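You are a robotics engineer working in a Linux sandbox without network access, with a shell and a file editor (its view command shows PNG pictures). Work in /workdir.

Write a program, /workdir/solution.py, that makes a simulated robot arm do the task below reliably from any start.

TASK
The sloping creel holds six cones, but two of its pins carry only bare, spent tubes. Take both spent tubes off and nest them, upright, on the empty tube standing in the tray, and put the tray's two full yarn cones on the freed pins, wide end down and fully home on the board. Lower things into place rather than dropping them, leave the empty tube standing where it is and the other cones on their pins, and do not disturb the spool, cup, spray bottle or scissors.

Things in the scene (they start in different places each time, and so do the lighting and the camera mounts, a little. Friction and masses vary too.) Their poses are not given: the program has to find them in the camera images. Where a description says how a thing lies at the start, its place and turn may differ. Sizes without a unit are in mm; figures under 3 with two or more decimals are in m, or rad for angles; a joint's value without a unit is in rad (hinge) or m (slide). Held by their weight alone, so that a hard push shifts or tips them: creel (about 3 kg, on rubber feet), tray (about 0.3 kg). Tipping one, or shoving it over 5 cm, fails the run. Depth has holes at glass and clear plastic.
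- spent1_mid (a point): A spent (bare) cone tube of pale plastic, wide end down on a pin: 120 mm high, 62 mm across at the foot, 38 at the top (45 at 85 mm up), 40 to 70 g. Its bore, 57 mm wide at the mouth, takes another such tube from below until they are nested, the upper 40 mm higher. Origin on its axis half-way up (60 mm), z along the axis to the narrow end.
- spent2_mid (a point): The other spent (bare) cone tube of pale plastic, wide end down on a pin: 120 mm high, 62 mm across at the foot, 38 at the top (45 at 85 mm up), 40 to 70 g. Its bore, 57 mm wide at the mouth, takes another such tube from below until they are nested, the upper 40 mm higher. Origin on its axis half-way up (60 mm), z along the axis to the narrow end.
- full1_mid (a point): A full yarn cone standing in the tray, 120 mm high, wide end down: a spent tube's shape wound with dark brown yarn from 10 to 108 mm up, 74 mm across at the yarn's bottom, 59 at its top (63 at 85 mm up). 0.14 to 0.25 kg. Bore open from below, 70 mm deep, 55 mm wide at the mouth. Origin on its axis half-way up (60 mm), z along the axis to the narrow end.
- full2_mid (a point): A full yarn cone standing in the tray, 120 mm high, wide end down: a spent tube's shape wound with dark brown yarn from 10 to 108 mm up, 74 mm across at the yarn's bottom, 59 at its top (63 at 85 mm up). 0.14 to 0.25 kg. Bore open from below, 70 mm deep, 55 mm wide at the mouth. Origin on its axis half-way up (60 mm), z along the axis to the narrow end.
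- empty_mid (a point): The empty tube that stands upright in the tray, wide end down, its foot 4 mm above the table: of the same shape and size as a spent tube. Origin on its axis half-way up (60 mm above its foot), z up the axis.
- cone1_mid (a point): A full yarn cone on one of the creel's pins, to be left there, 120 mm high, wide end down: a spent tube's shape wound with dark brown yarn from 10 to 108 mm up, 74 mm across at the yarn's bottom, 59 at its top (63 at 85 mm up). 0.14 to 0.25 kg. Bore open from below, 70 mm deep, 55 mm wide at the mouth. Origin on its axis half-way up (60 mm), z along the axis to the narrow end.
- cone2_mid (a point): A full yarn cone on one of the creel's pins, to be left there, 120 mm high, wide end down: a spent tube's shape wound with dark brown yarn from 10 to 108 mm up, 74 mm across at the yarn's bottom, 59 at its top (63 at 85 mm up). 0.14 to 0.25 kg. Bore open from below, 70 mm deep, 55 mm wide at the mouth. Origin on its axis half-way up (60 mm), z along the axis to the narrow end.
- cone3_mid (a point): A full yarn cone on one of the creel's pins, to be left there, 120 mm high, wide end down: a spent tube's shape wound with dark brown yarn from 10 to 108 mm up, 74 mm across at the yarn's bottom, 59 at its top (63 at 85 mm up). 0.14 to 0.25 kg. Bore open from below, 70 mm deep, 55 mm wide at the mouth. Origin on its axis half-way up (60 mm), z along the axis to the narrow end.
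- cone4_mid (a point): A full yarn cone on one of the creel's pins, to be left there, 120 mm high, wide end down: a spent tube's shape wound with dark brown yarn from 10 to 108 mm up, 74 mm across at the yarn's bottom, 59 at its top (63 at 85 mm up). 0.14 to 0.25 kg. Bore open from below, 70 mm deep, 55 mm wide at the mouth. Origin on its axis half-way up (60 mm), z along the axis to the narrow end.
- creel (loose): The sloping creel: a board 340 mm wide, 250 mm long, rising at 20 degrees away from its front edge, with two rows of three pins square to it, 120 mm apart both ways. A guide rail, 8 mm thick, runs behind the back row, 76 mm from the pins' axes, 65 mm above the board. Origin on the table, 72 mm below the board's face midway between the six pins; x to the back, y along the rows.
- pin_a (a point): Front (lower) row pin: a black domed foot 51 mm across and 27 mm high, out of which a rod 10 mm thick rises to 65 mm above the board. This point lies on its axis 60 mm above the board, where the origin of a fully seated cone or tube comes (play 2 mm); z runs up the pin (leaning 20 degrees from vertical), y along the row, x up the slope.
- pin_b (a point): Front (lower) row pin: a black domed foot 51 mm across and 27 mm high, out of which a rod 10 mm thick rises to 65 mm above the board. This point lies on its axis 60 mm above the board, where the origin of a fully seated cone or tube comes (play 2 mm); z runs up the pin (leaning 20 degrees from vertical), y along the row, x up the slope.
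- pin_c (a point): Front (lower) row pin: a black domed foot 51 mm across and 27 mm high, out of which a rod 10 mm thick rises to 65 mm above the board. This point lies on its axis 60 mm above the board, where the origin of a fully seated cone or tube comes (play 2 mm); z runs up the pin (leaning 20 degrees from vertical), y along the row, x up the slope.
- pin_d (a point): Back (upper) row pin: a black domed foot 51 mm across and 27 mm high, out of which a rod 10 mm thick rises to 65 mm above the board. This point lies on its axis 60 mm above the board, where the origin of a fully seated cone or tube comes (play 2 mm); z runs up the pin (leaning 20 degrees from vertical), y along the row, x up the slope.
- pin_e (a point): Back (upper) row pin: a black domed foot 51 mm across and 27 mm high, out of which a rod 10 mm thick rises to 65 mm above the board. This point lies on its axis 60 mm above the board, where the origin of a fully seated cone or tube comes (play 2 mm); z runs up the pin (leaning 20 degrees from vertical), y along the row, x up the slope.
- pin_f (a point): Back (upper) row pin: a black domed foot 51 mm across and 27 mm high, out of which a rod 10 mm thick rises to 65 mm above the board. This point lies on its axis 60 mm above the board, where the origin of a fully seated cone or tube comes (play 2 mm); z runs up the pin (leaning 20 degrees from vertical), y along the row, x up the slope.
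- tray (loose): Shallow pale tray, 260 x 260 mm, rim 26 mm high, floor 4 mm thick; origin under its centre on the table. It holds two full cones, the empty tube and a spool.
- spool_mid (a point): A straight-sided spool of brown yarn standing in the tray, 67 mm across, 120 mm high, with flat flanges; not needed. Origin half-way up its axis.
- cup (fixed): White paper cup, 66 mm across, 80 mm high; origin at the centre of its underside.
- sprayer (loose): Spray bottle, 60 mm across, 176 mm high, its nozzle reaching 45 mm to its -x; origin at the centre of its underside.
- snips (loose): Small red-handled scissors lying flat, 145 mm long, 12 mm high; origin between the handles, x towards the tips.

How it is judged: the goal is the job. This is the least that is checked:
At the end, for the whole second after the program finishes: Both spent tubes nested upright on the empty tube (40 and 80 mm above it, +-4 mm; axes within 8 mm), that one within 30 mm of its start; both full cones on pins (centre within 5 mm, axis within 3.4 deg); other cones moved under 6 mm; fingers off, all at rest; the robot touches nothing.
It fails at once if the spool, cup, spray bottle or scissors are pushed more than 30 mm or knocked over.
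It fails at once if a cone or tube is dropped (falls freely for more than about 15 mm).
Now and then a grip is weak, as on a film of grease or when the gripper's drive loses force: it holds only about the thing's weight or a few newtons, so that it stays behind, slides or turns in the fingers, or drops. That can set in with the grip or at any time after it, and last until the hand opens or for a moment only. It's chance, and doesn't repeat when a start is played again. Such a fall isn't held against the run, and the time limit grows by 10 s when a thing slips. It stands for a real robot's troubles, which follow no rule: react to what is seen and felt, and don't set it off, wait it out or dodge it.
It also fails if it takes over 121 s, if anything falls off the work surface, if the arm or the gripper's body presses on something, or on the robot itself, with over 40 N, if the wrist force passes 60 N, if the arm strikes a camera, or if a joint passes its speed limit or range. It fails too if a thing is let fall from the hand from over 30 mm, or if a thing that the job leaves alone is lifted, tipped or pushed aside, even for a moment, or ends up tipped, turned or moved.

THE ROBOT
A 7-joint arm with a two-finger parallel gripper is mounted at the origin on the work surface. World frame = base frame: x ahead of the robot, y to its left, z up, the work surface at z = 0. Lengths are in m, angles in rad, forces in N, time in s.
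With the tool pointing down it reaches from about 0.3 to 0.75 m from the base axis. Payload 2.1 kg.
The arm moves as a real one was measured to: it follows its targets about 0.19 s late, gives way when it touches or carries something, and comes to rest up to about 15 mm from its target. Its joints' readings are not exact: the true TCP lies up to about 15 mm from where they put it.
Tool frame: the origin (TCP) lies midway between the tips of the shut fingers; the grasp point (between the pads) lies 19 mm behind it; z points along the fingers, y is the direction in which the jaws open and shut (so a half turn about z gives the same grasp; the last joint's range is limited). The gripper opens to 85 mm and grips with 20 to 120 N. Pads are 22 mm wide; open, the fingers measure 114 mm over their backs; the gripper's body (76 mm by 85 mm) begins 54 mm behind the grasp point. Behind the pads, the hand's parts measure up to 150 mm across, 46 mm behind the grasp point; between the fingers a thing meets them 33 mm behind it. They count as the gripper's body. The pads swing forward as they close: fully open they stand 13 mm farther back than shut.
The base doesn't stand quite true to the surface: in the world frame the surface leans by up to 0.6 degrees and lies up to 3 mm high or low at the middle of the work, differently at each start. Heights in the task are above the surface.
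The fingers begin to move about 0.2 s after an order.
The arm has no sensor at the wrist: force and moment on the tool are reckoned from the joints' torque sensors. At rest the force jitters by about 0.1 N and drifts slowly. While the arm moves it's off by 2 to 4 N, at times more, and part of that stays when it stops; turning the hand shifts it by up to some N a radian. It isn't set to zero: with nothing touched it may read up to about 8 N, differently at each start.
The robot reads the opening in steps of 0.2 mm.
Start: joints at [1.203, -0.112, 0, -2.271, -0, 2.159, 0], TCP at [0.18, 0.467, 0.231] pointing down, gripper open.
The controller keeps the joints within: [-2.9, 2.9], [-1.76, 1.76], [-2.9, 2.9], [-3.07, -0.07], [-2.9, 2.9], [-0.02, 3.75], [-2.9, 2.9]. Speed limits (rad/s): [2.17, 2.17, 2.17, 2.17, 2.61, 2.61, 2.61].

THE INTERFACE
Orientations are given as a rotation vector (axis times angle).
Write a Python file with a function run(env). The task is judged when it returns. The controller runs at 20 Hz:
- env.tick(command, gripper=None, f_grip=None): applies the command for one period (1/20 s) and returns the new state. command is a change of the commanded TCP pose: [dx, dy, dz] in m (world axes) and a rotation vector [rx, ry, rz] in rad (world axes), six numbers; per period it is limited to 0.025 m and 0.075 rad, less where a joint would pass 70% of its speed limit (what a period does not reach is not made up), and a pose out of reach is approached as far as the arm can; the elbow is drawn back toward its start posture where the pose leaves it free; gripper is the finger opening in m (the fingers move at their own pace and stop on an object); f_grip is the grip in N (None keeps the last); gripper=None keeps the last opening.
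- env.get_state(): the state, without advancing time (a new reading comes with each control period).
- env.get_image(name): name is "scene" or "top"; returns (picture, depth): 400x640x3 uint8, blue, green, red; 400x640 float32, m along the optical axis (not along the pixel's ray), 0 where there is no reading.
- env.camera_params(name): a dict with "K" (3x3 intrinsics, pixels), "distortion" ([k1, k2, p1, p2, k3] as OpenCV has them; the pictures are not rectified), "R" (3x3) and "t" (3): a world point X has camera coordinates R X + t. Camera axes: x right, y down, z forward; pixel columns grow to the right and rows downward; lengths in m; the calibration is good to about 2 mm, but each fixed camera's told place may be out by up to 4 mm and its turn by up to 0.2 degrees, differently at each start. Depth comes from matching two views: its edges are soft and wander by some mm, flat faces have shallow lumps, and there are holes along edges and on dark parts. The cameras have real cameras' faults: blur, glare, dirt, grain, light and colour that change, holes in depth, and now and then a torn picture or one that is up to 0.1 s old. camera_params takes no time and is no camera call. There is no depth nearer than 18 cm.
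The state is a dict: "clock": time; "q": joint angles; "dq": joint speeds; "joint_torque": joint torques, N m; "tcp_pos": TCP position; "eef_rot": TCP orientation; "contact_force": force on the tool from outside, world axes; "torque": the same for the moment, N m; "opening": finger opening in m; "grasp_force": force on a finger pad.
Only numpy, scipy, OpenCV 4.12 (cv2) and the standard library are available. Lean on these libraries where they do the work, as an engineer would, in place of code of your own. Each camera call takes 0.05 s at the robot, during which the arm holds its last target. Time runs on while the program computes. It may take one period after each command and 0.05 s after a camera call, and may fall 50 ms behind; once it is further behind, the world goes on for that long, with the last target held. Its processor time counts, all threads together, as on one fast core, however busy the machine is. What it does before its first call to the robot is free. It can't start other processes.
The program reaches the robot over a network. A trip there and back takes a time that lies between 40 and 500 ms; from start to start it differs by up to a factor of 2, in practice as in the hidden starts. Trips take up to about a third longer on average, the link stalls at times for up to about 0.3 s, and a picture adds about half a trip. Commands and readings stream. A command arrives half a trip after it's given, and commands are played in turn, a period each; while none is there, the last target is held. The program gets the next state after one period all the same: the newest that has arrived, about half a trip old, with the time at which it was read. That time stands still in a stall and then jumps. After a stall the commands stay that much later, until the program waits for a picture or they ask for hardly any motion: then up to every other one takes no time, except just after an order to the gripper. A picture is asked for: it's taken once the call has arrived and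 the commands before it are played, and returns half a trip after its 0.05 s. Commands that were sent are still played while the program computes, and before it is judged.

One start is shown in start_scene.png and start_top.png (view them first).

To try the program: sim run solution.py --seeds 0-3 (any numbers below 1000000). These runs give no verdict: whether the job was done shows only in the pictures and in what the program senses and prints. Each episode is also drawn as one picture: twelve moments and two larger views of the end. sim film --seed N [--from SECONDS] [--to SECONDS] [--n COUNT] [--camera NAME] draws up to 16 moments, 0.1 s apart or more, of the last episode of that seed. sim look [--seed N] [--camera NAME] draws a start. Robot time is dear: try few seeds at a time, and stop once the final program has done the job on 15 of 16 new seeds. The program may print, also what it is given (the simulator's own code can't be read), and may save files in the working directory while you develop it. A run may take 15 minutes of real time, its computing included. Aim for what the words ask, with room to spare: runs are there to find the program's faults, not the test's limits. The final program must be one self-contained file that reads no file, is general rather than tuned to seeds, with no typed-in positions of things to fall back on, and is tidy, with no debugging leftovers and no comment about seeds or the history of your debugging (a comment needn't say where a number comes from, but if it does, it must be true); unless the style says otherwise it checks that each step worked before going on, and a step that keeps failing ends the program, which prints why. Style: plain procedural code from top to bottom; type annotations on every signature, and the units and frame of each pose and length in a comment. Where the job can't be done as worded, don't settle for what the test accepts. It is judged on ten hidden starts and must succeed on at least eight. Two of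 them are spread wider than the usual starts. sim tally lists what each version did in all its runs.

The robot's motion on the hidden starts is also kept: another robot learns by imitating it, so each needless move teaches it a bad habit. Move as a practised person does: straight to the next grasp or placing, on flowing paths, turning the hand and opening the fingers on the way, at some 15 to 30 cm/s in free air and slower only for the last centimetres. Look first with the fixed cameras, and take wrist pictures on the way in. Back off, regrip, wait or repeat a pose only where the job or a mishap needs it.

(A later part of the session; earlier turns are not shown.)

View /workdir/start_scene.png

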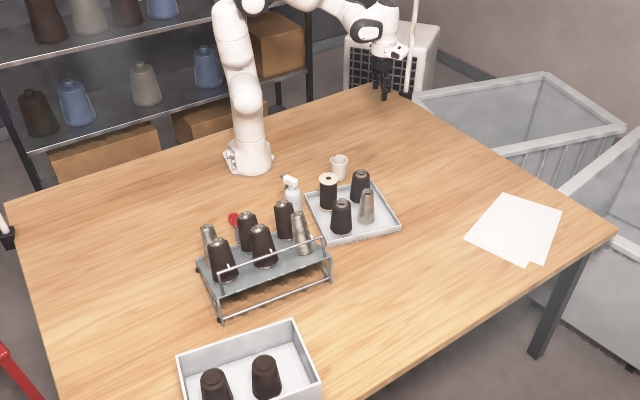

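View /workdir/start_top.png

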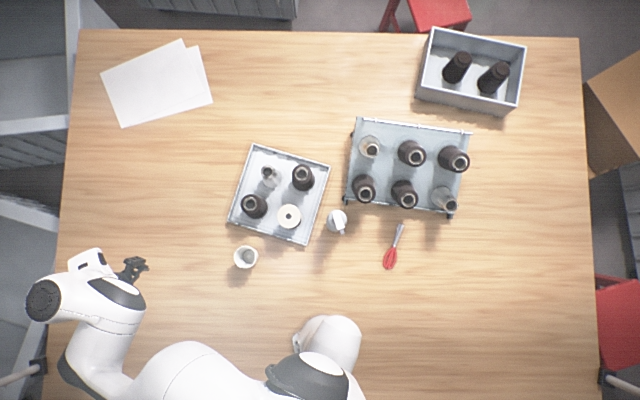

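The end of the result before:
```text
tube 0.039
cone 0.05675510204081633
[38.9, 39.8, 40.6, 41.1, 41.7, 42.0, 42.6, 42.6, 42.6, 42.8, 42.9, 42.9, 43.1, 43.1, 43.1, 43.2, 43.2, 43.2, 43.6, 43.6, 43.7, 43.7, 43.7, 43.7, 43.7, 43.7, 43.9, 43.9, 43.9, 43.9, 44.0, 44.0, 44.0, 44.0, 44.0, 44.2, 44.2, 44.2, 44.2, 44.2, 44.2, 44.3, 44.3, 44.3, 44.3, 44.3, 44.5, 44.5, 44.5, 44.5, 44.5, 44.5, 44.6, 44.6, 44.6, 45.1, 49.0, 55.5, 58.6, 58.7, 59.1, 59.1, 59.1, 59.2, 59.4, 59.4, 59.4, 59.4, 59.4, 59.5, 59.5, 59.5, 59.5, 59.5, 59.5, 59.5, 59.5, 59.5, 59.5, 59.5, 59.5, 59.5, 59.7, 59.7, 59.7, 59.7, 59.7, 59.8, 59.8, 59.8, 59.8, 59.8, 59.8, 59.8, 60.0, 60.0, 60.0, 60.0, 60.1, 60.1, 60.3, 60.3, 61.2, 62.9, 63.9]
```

```bash
cd /workdir && sim run solution.py --seeds 32-35; sim tally | tail -1
```

```text
seed 32: ran (49.23 s, 1.23 s of it while the program computed)
  peaks (forces smoothed over 0.04 s; joint_speed as a share of its limit): {'wrist_N': 13.15, 'joint_speed': 0.43}
  printed:
    Done: both spent tubes are nested and both full cones are on their pins.
seed 33: ran (55.61 s, 1.41 s of it while the program computed)
  peaks (forces smoothed over 0.04 s; joint_speed as a share of its limit): {'wrist_N': 10.73, 'joint_speed': 0.32}
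  printed:
    the tube slipped out of the fingers
    the grip on the cone is weak
    Done: both spent tubes are nested and both full cones are on their pins.
seed 34: ran (48.33 s, 1.09 s of it while the program computed)
  peaks (forces smoothed over 0.04 s; joint_speed as a share of its limit): {'wrist_N': 27.47, 'joint_speed': 0.45}
  printed:
    the grip on the tube is weak
    Done: both spent tubes are nested and both full cones are on their pins.
seed 35: ran (46.83 s, 1.16 s of it while the program computed)
  peaks (forces smoothed over 0.04 s; joint_speed as a share of its limit): {'wrist_N': 17.27, 'joint_speed': 0.42}
  printed:
    Done: both spent tubes are nested and both full cones are on their pins.
seed 32 drawn, picture: /workdir/pics/film_66_32.png
seed 33 drawn, picture: /workdir/pics/film_66_33.png
seed 34 drawn, picture: /workdir/pics/film_66_34.png
seed 35 drawn, picture: /workdir/pics/film_66_35.png
4 run
version 26, solution.py as it stands: 4 runs, on seeds 32-35; peak wrist force 28 N, highest fall 0 mm, largest shift of a thing to be left alone 4 mm
```

```bash
cd /workdir && cat > ends.py <<'E'
import cv2,sys,glob,os,numpy as np
ims=[]
for s in sys.argv[1:]:
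    f=max(glob.glob(f'pics/film_*_{s}.png'),key=os.path.getmtime);a=cv2.imread(f)
    c=cv2.resize(a[810:1060,770:1130],None,fx=2.6,fy=2.6,interpolation=cv2.INTER_CUBIC);cv2.putText(c,s,(10,30),0,1,(0,255,0),2);ims.append(c)
cv2.imwrite('ends.png',np.vstack([np.hstack(ims[:2]),np.hstack(ims[2:])]))
E
python3 ends.py 32 33 34 35
```

View /workdir/ends.png

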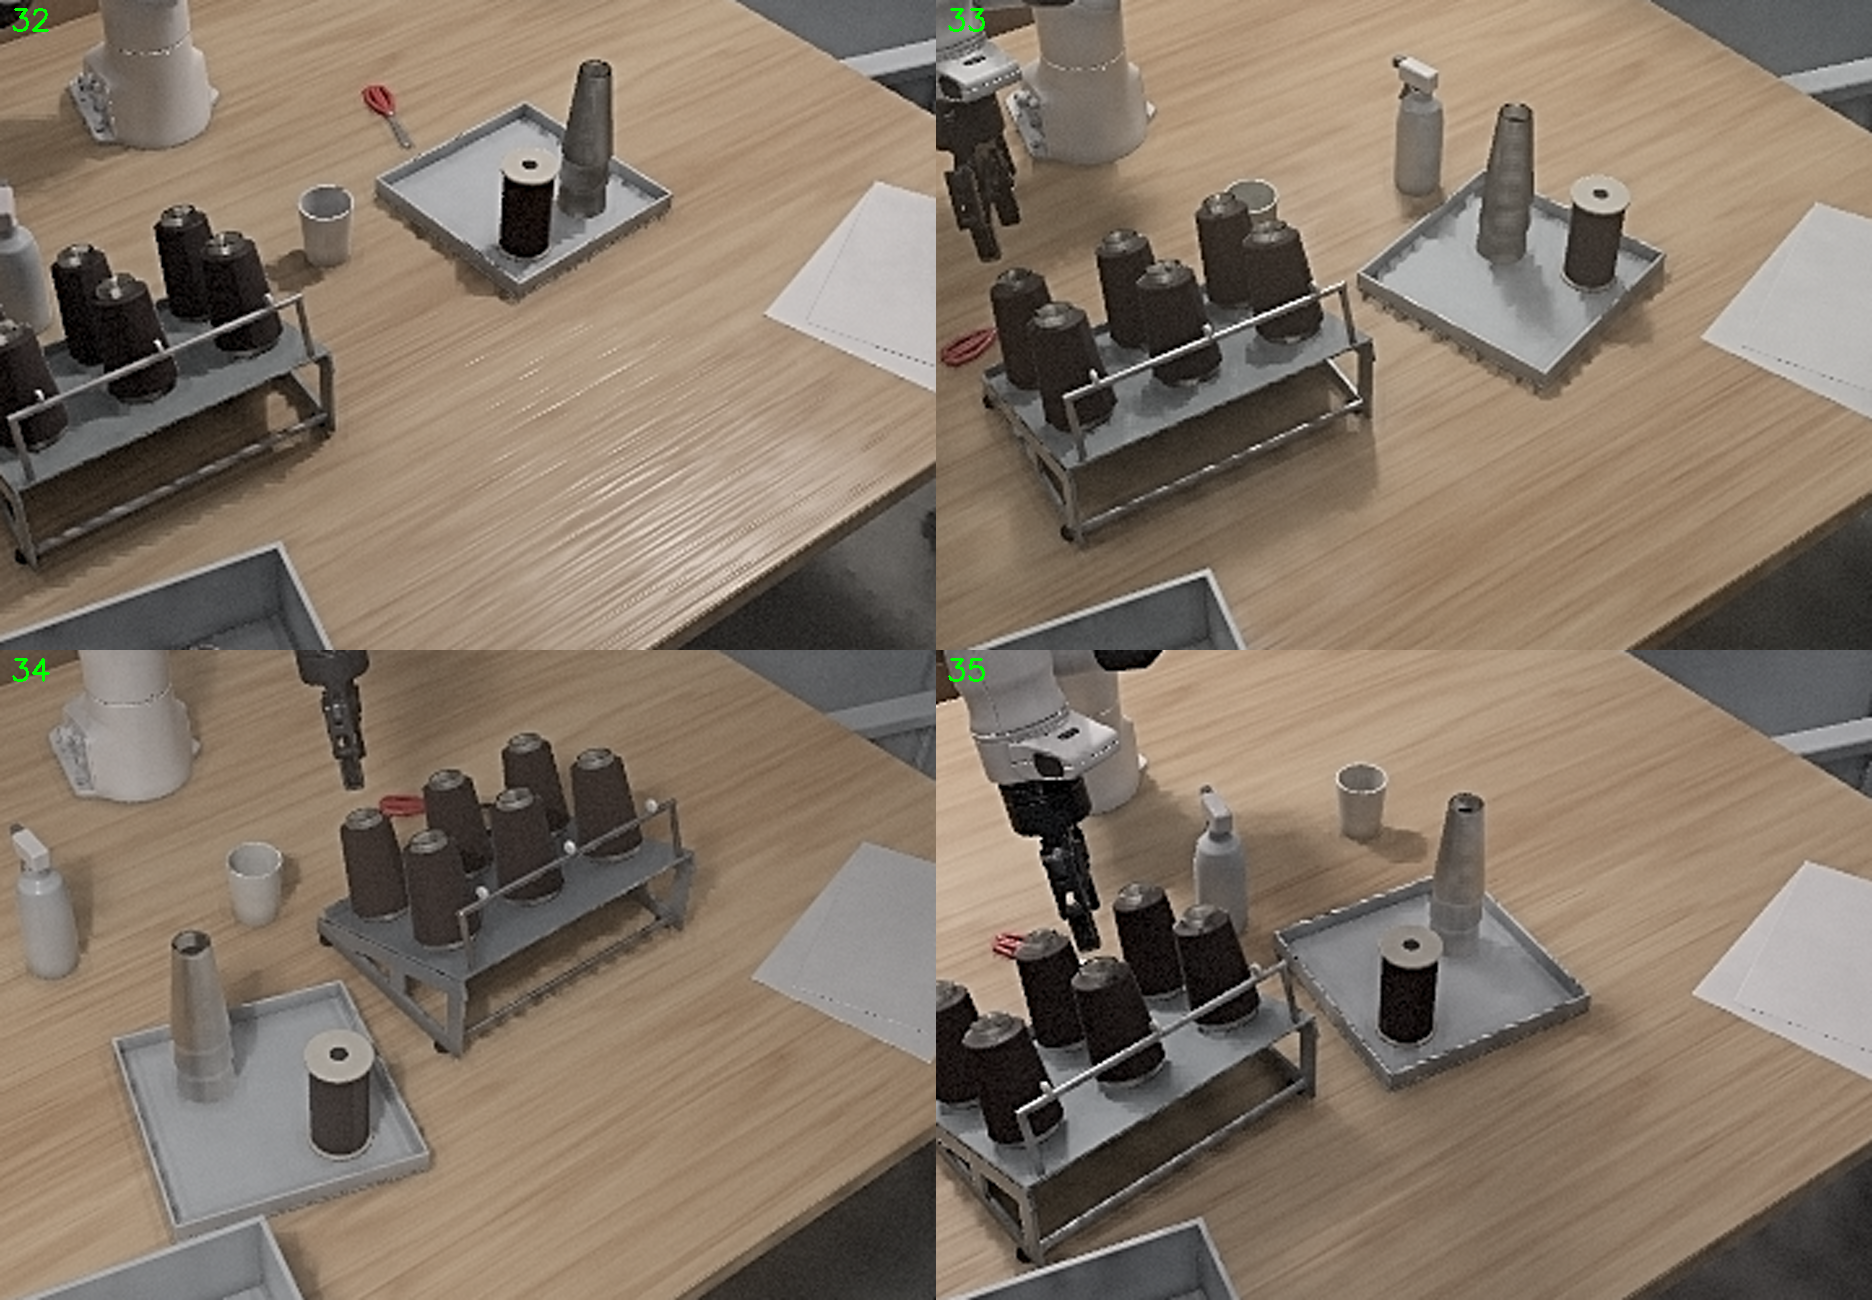

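```bash
cd /workdir && sim run solution.py --seeds 36-39 | grep -v drawn; sim tally | tail -1; sed -i 's/810:1060,770:1130/790:1070,710:1110/;s/2\.6/2.4/g' ends.py; python3 ends.py 36 37 38 39
```

View /workdir/ends.png

```text
seed 36: ran (50.3 s, 1.19 s of it while the program computed)
  peaks (forces smoothed over 0.04 s; joint_speed as a share of its limit): {'wrist_N': 10.89, 'joint_speed': 0.38}
  printed:
    the grip on the cone is weak
    Done: both spent tubes are nested and both full cones are on their pins.
seed 37: ran (47.58 s, 1.43 s of it while the program computed)
  peaks (forces smoothed over 0.04 s; joint_speed as a share of its limit): {'wrist_N': 19.5, 'joint_speed': 0.48}
  printed:
    the cone has turned in the fingers
    Done: both spent tubes are nested and both full cones are on their pins.
seed 38: ran (49.39 s, 1.43 s of it while the program computed)
  peaks (forces smoothed over 0.04 s; joint_speed as a share of its limit): {'wrist_N': 15.39, 'joint_speed': 0.45}
  printed:
    the grip on the cone is weak
    Done: both spent tubes are nested and both full cones are on their pins.
seed 39: ran (46.28 s, 1.18 s of it while the program computed)
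  peaks (forces smoothed over 0.04 s; joint_speed as a share of its limit): {'wrist_N': 13.5, 'joint_speed': 0.49}
  printed:
    Done: both spent tubes are nested and both full cones are on their pins.
4 run
version 26, solution.py as it stands: 8 runs, on seeds 32-39; peak wrist force 28 N, highest fall 0 mm, largest shift of a thing to be left alone 9 mm
```

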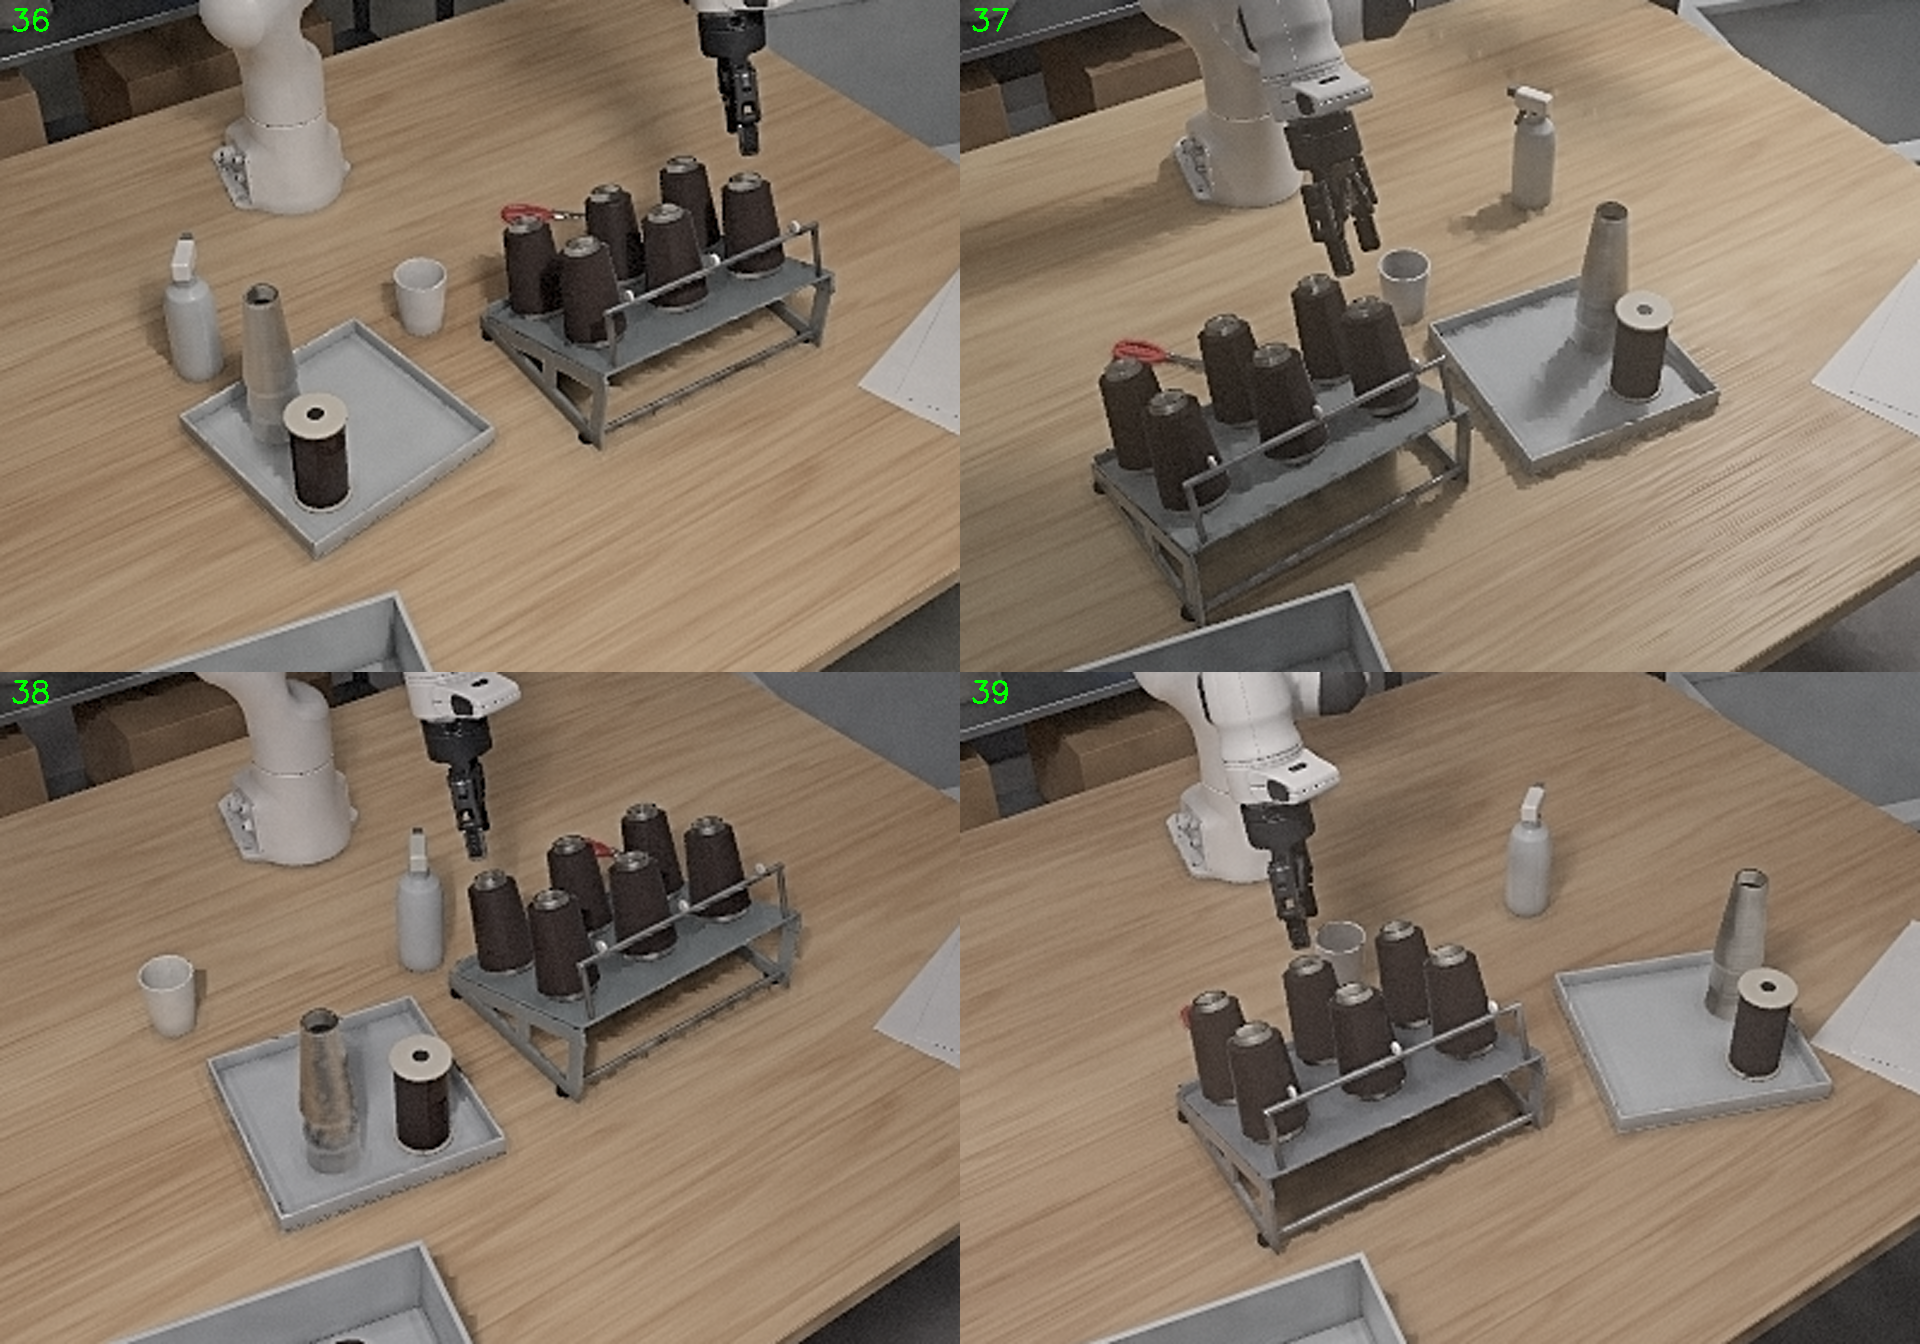

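```bash
cd /workdir && sim film --seed 37 --from 0 --to 47.5 --n 2 --camera top; sim look --seed 37 --camera top; python3 -c "
import cv2,glob,os
for f in sorted(glob.glob('pics/*')+glob.glob('*.png'),key=os.path.getmtime)[-3:]:print(f,cv2.imread(f).shape)"
```

```text
picture: /workdir/pics/part_2_37.png
picture: /workdir/pics/look_1.png
ends.png (1344, 1920, 3)
pics/part_2_37.png (450, 1200, 3)
pics/look_1.png (400, 640, 3)
```

```bash
cd /workdir && for p in "36 50.2" "37 47.5" "38 49.3" "39 46.2"; do set -- $p; sim film --seed $1 --from 0 --to $2 --n 2 --camera scene; done; cat > ov.py <<'E'
import cv2,sys,glob,os,numpy as np
ims=[]
for s in sys.argv[1:]:
    f=max(glob.glob(f'pics/part_*_{s}.png'),key=os.path.getmtime);a=cv2.imread(f,0).astype(np.float32)
    p,q=a[:,:600],a[:,600:];q=q*np.median(p)/np.median(q)
    c=np.dstack([p,p,q])[150:390,150:490];c=cv2.resize((c*1.3).clip(0,255).astype(np.uint8),None,fx=2.8,fy=2.8,interpolation=cv2.INTER_CUBIC);cv2.putText(c,s,(10,30),0,1,(0,255,0),2);ims.append(c)
cv2.imwrite('ends.png',np.vstack([np.hstack(ims[:2]),np.hstack(ims[2:])]))
E
python3 ov.py 36 37 38 39
```

View /workdir/ends.png

```text
picture: /workdir/pics/part_3_36.png
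picture: /workdir/pics/part_4_37.png
picture: /workdir/pics/part_5_38.png
picture: /workdir/pics/part_6_39.png
```

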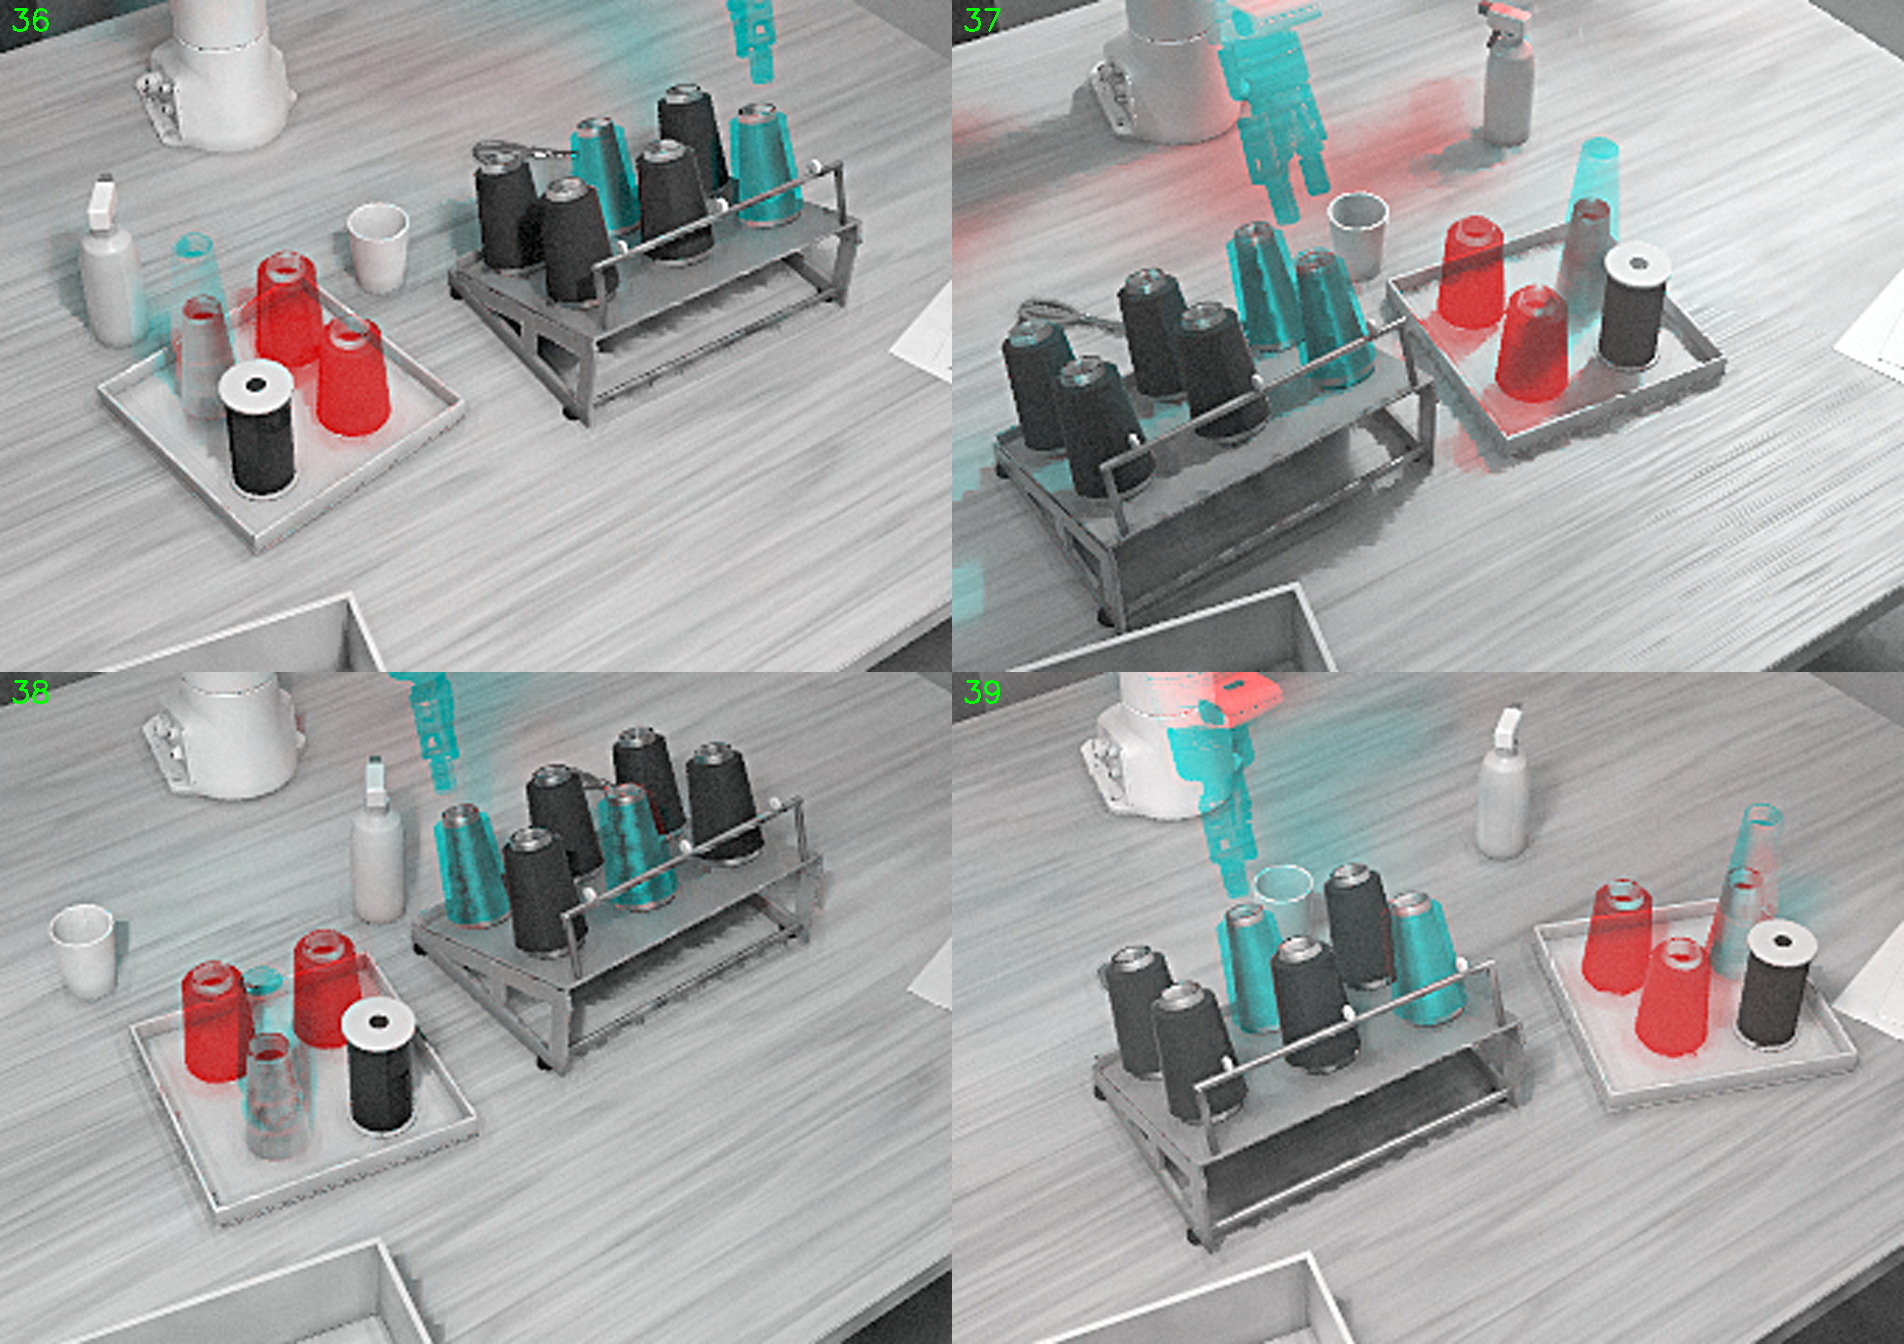

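```bash
cd /workdir && python3 - <<'E'
import cv2,glob,os,numpy as np
rows=[]
for s,(u,v) in {36:(205,390),37:(1585-952,290),38:(275,1130-672),39:(1738-952,950-672)}.items():
    a=cv2.imread(max(glob.glob(f'pics/part_*_{s}.png'),key=os.path.getmtime))
    u=int(150+u/2.8);v=int(150+v/2.8);r=[]
    for o in(0,600):
        c=a[v-22:v+22,o+u-22:o+u+22].astype(np.float32);lo,hi=np.quantile(c,[.15,.99]);c=((c-lo)/(hi-lo)*255).clip(0,255).astype(np.uint8)
        c=cv2.resize(c,None,fx=10,fy=10,interpolation=cv2.INTER_CUBIC)
        for k in range(20,440,100):cv2.line(c,(k,0),(k,440),(0,255,0));cv2.line(c,(0,k),(440,k),(0,255,0))
        r.append(c)
    rows.append(np.hstack(r))
cv2.imwrite('z.png',np.vstack([np.hstack(rows[:2]),np.hstack(rows[2:])]))
E
```

View /workdir/z.png

```bash
cd /workdir && ls pics/film_*_37.png; cp pics/film_*_37.png f37.png
```

View /workdir/f37.png

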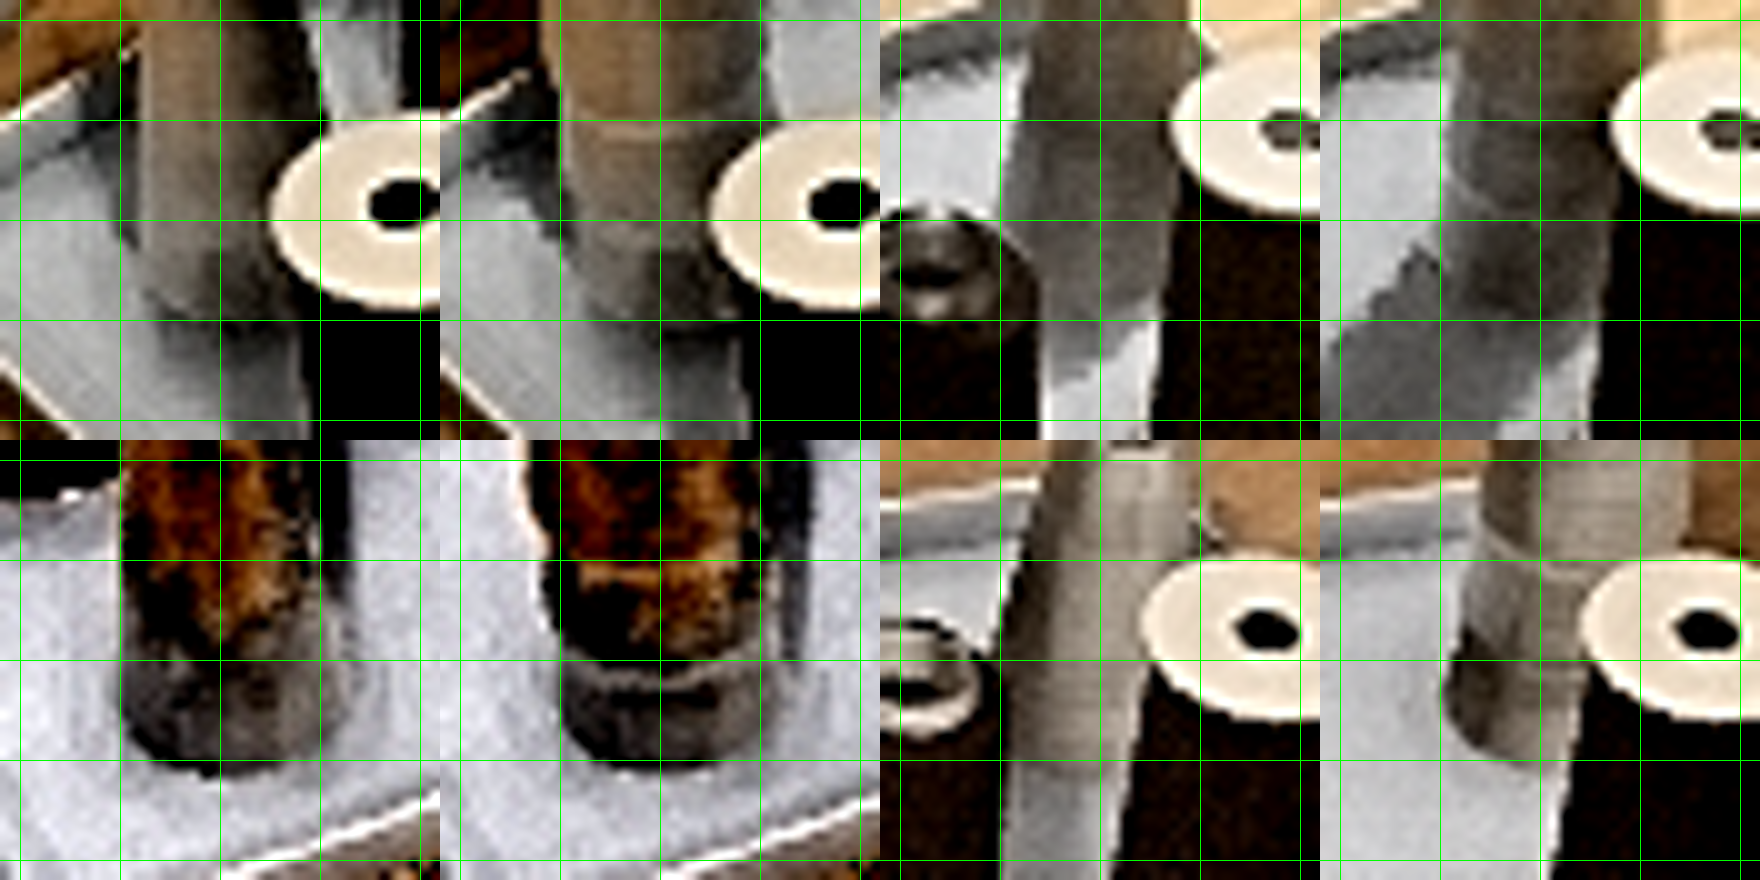

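```text
pics/film_70_37.png
```

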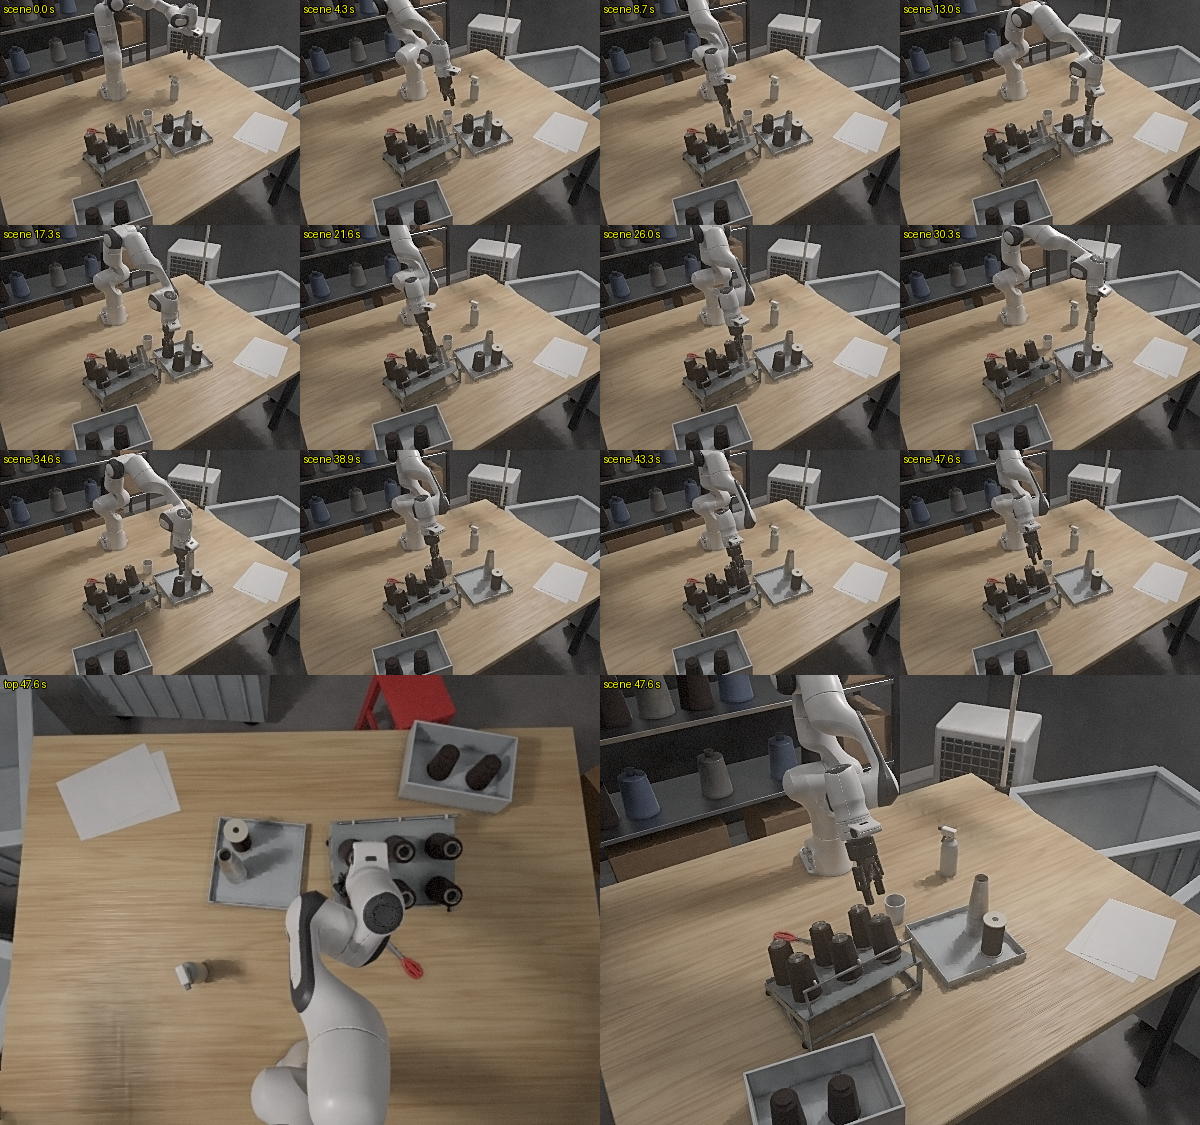

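```bash
cd /workdir && for p in "36 50.2" "37 47.5" "38 49.3" "39 46.2"; do set -- $p; sim film --seed $1 --from 0 --to $2 --n 2 --camera top; done; python3 - <<'E'
import cv2,glob,os,numpy as np
rows=[]
for s in (36,37,38,39):
    a=cv2.imread(max(glob.glob(f'pics/part_*_{s}.png'),key=os.path.getmtime));r=[]
    u0=150 if s in(37,39) else 300
    for o in(0,600):
        c=a[120:270,o+u0:o+u0+160];c=cv2.resize(c,None,fx=3,fy=3,interpolation=cv2.INTER_CUBIC);r.append(c)
    rows.append(np.hstack(r))
cv2.imwrite('z.png',np.vstack([np.hstack(rows[:2]),np.hstack(rows[2:])]))
E
sim film --seed 37 --from 38 --to 45 --n 12 --camera scene; cp $(ls -t pics/part_* | head -1) f37.png
```

View /workdir/z.png

View /workdir/f37.png

```text
picture: /workdir/pics/part_7_36.png
picture: /workdir/pics/part_8_37.png
picture: /workdir/pics/part_9_38.png
picture: /workdir/pics/part_10_39.png
picture: /workdir/pics/part_11_37.png
```

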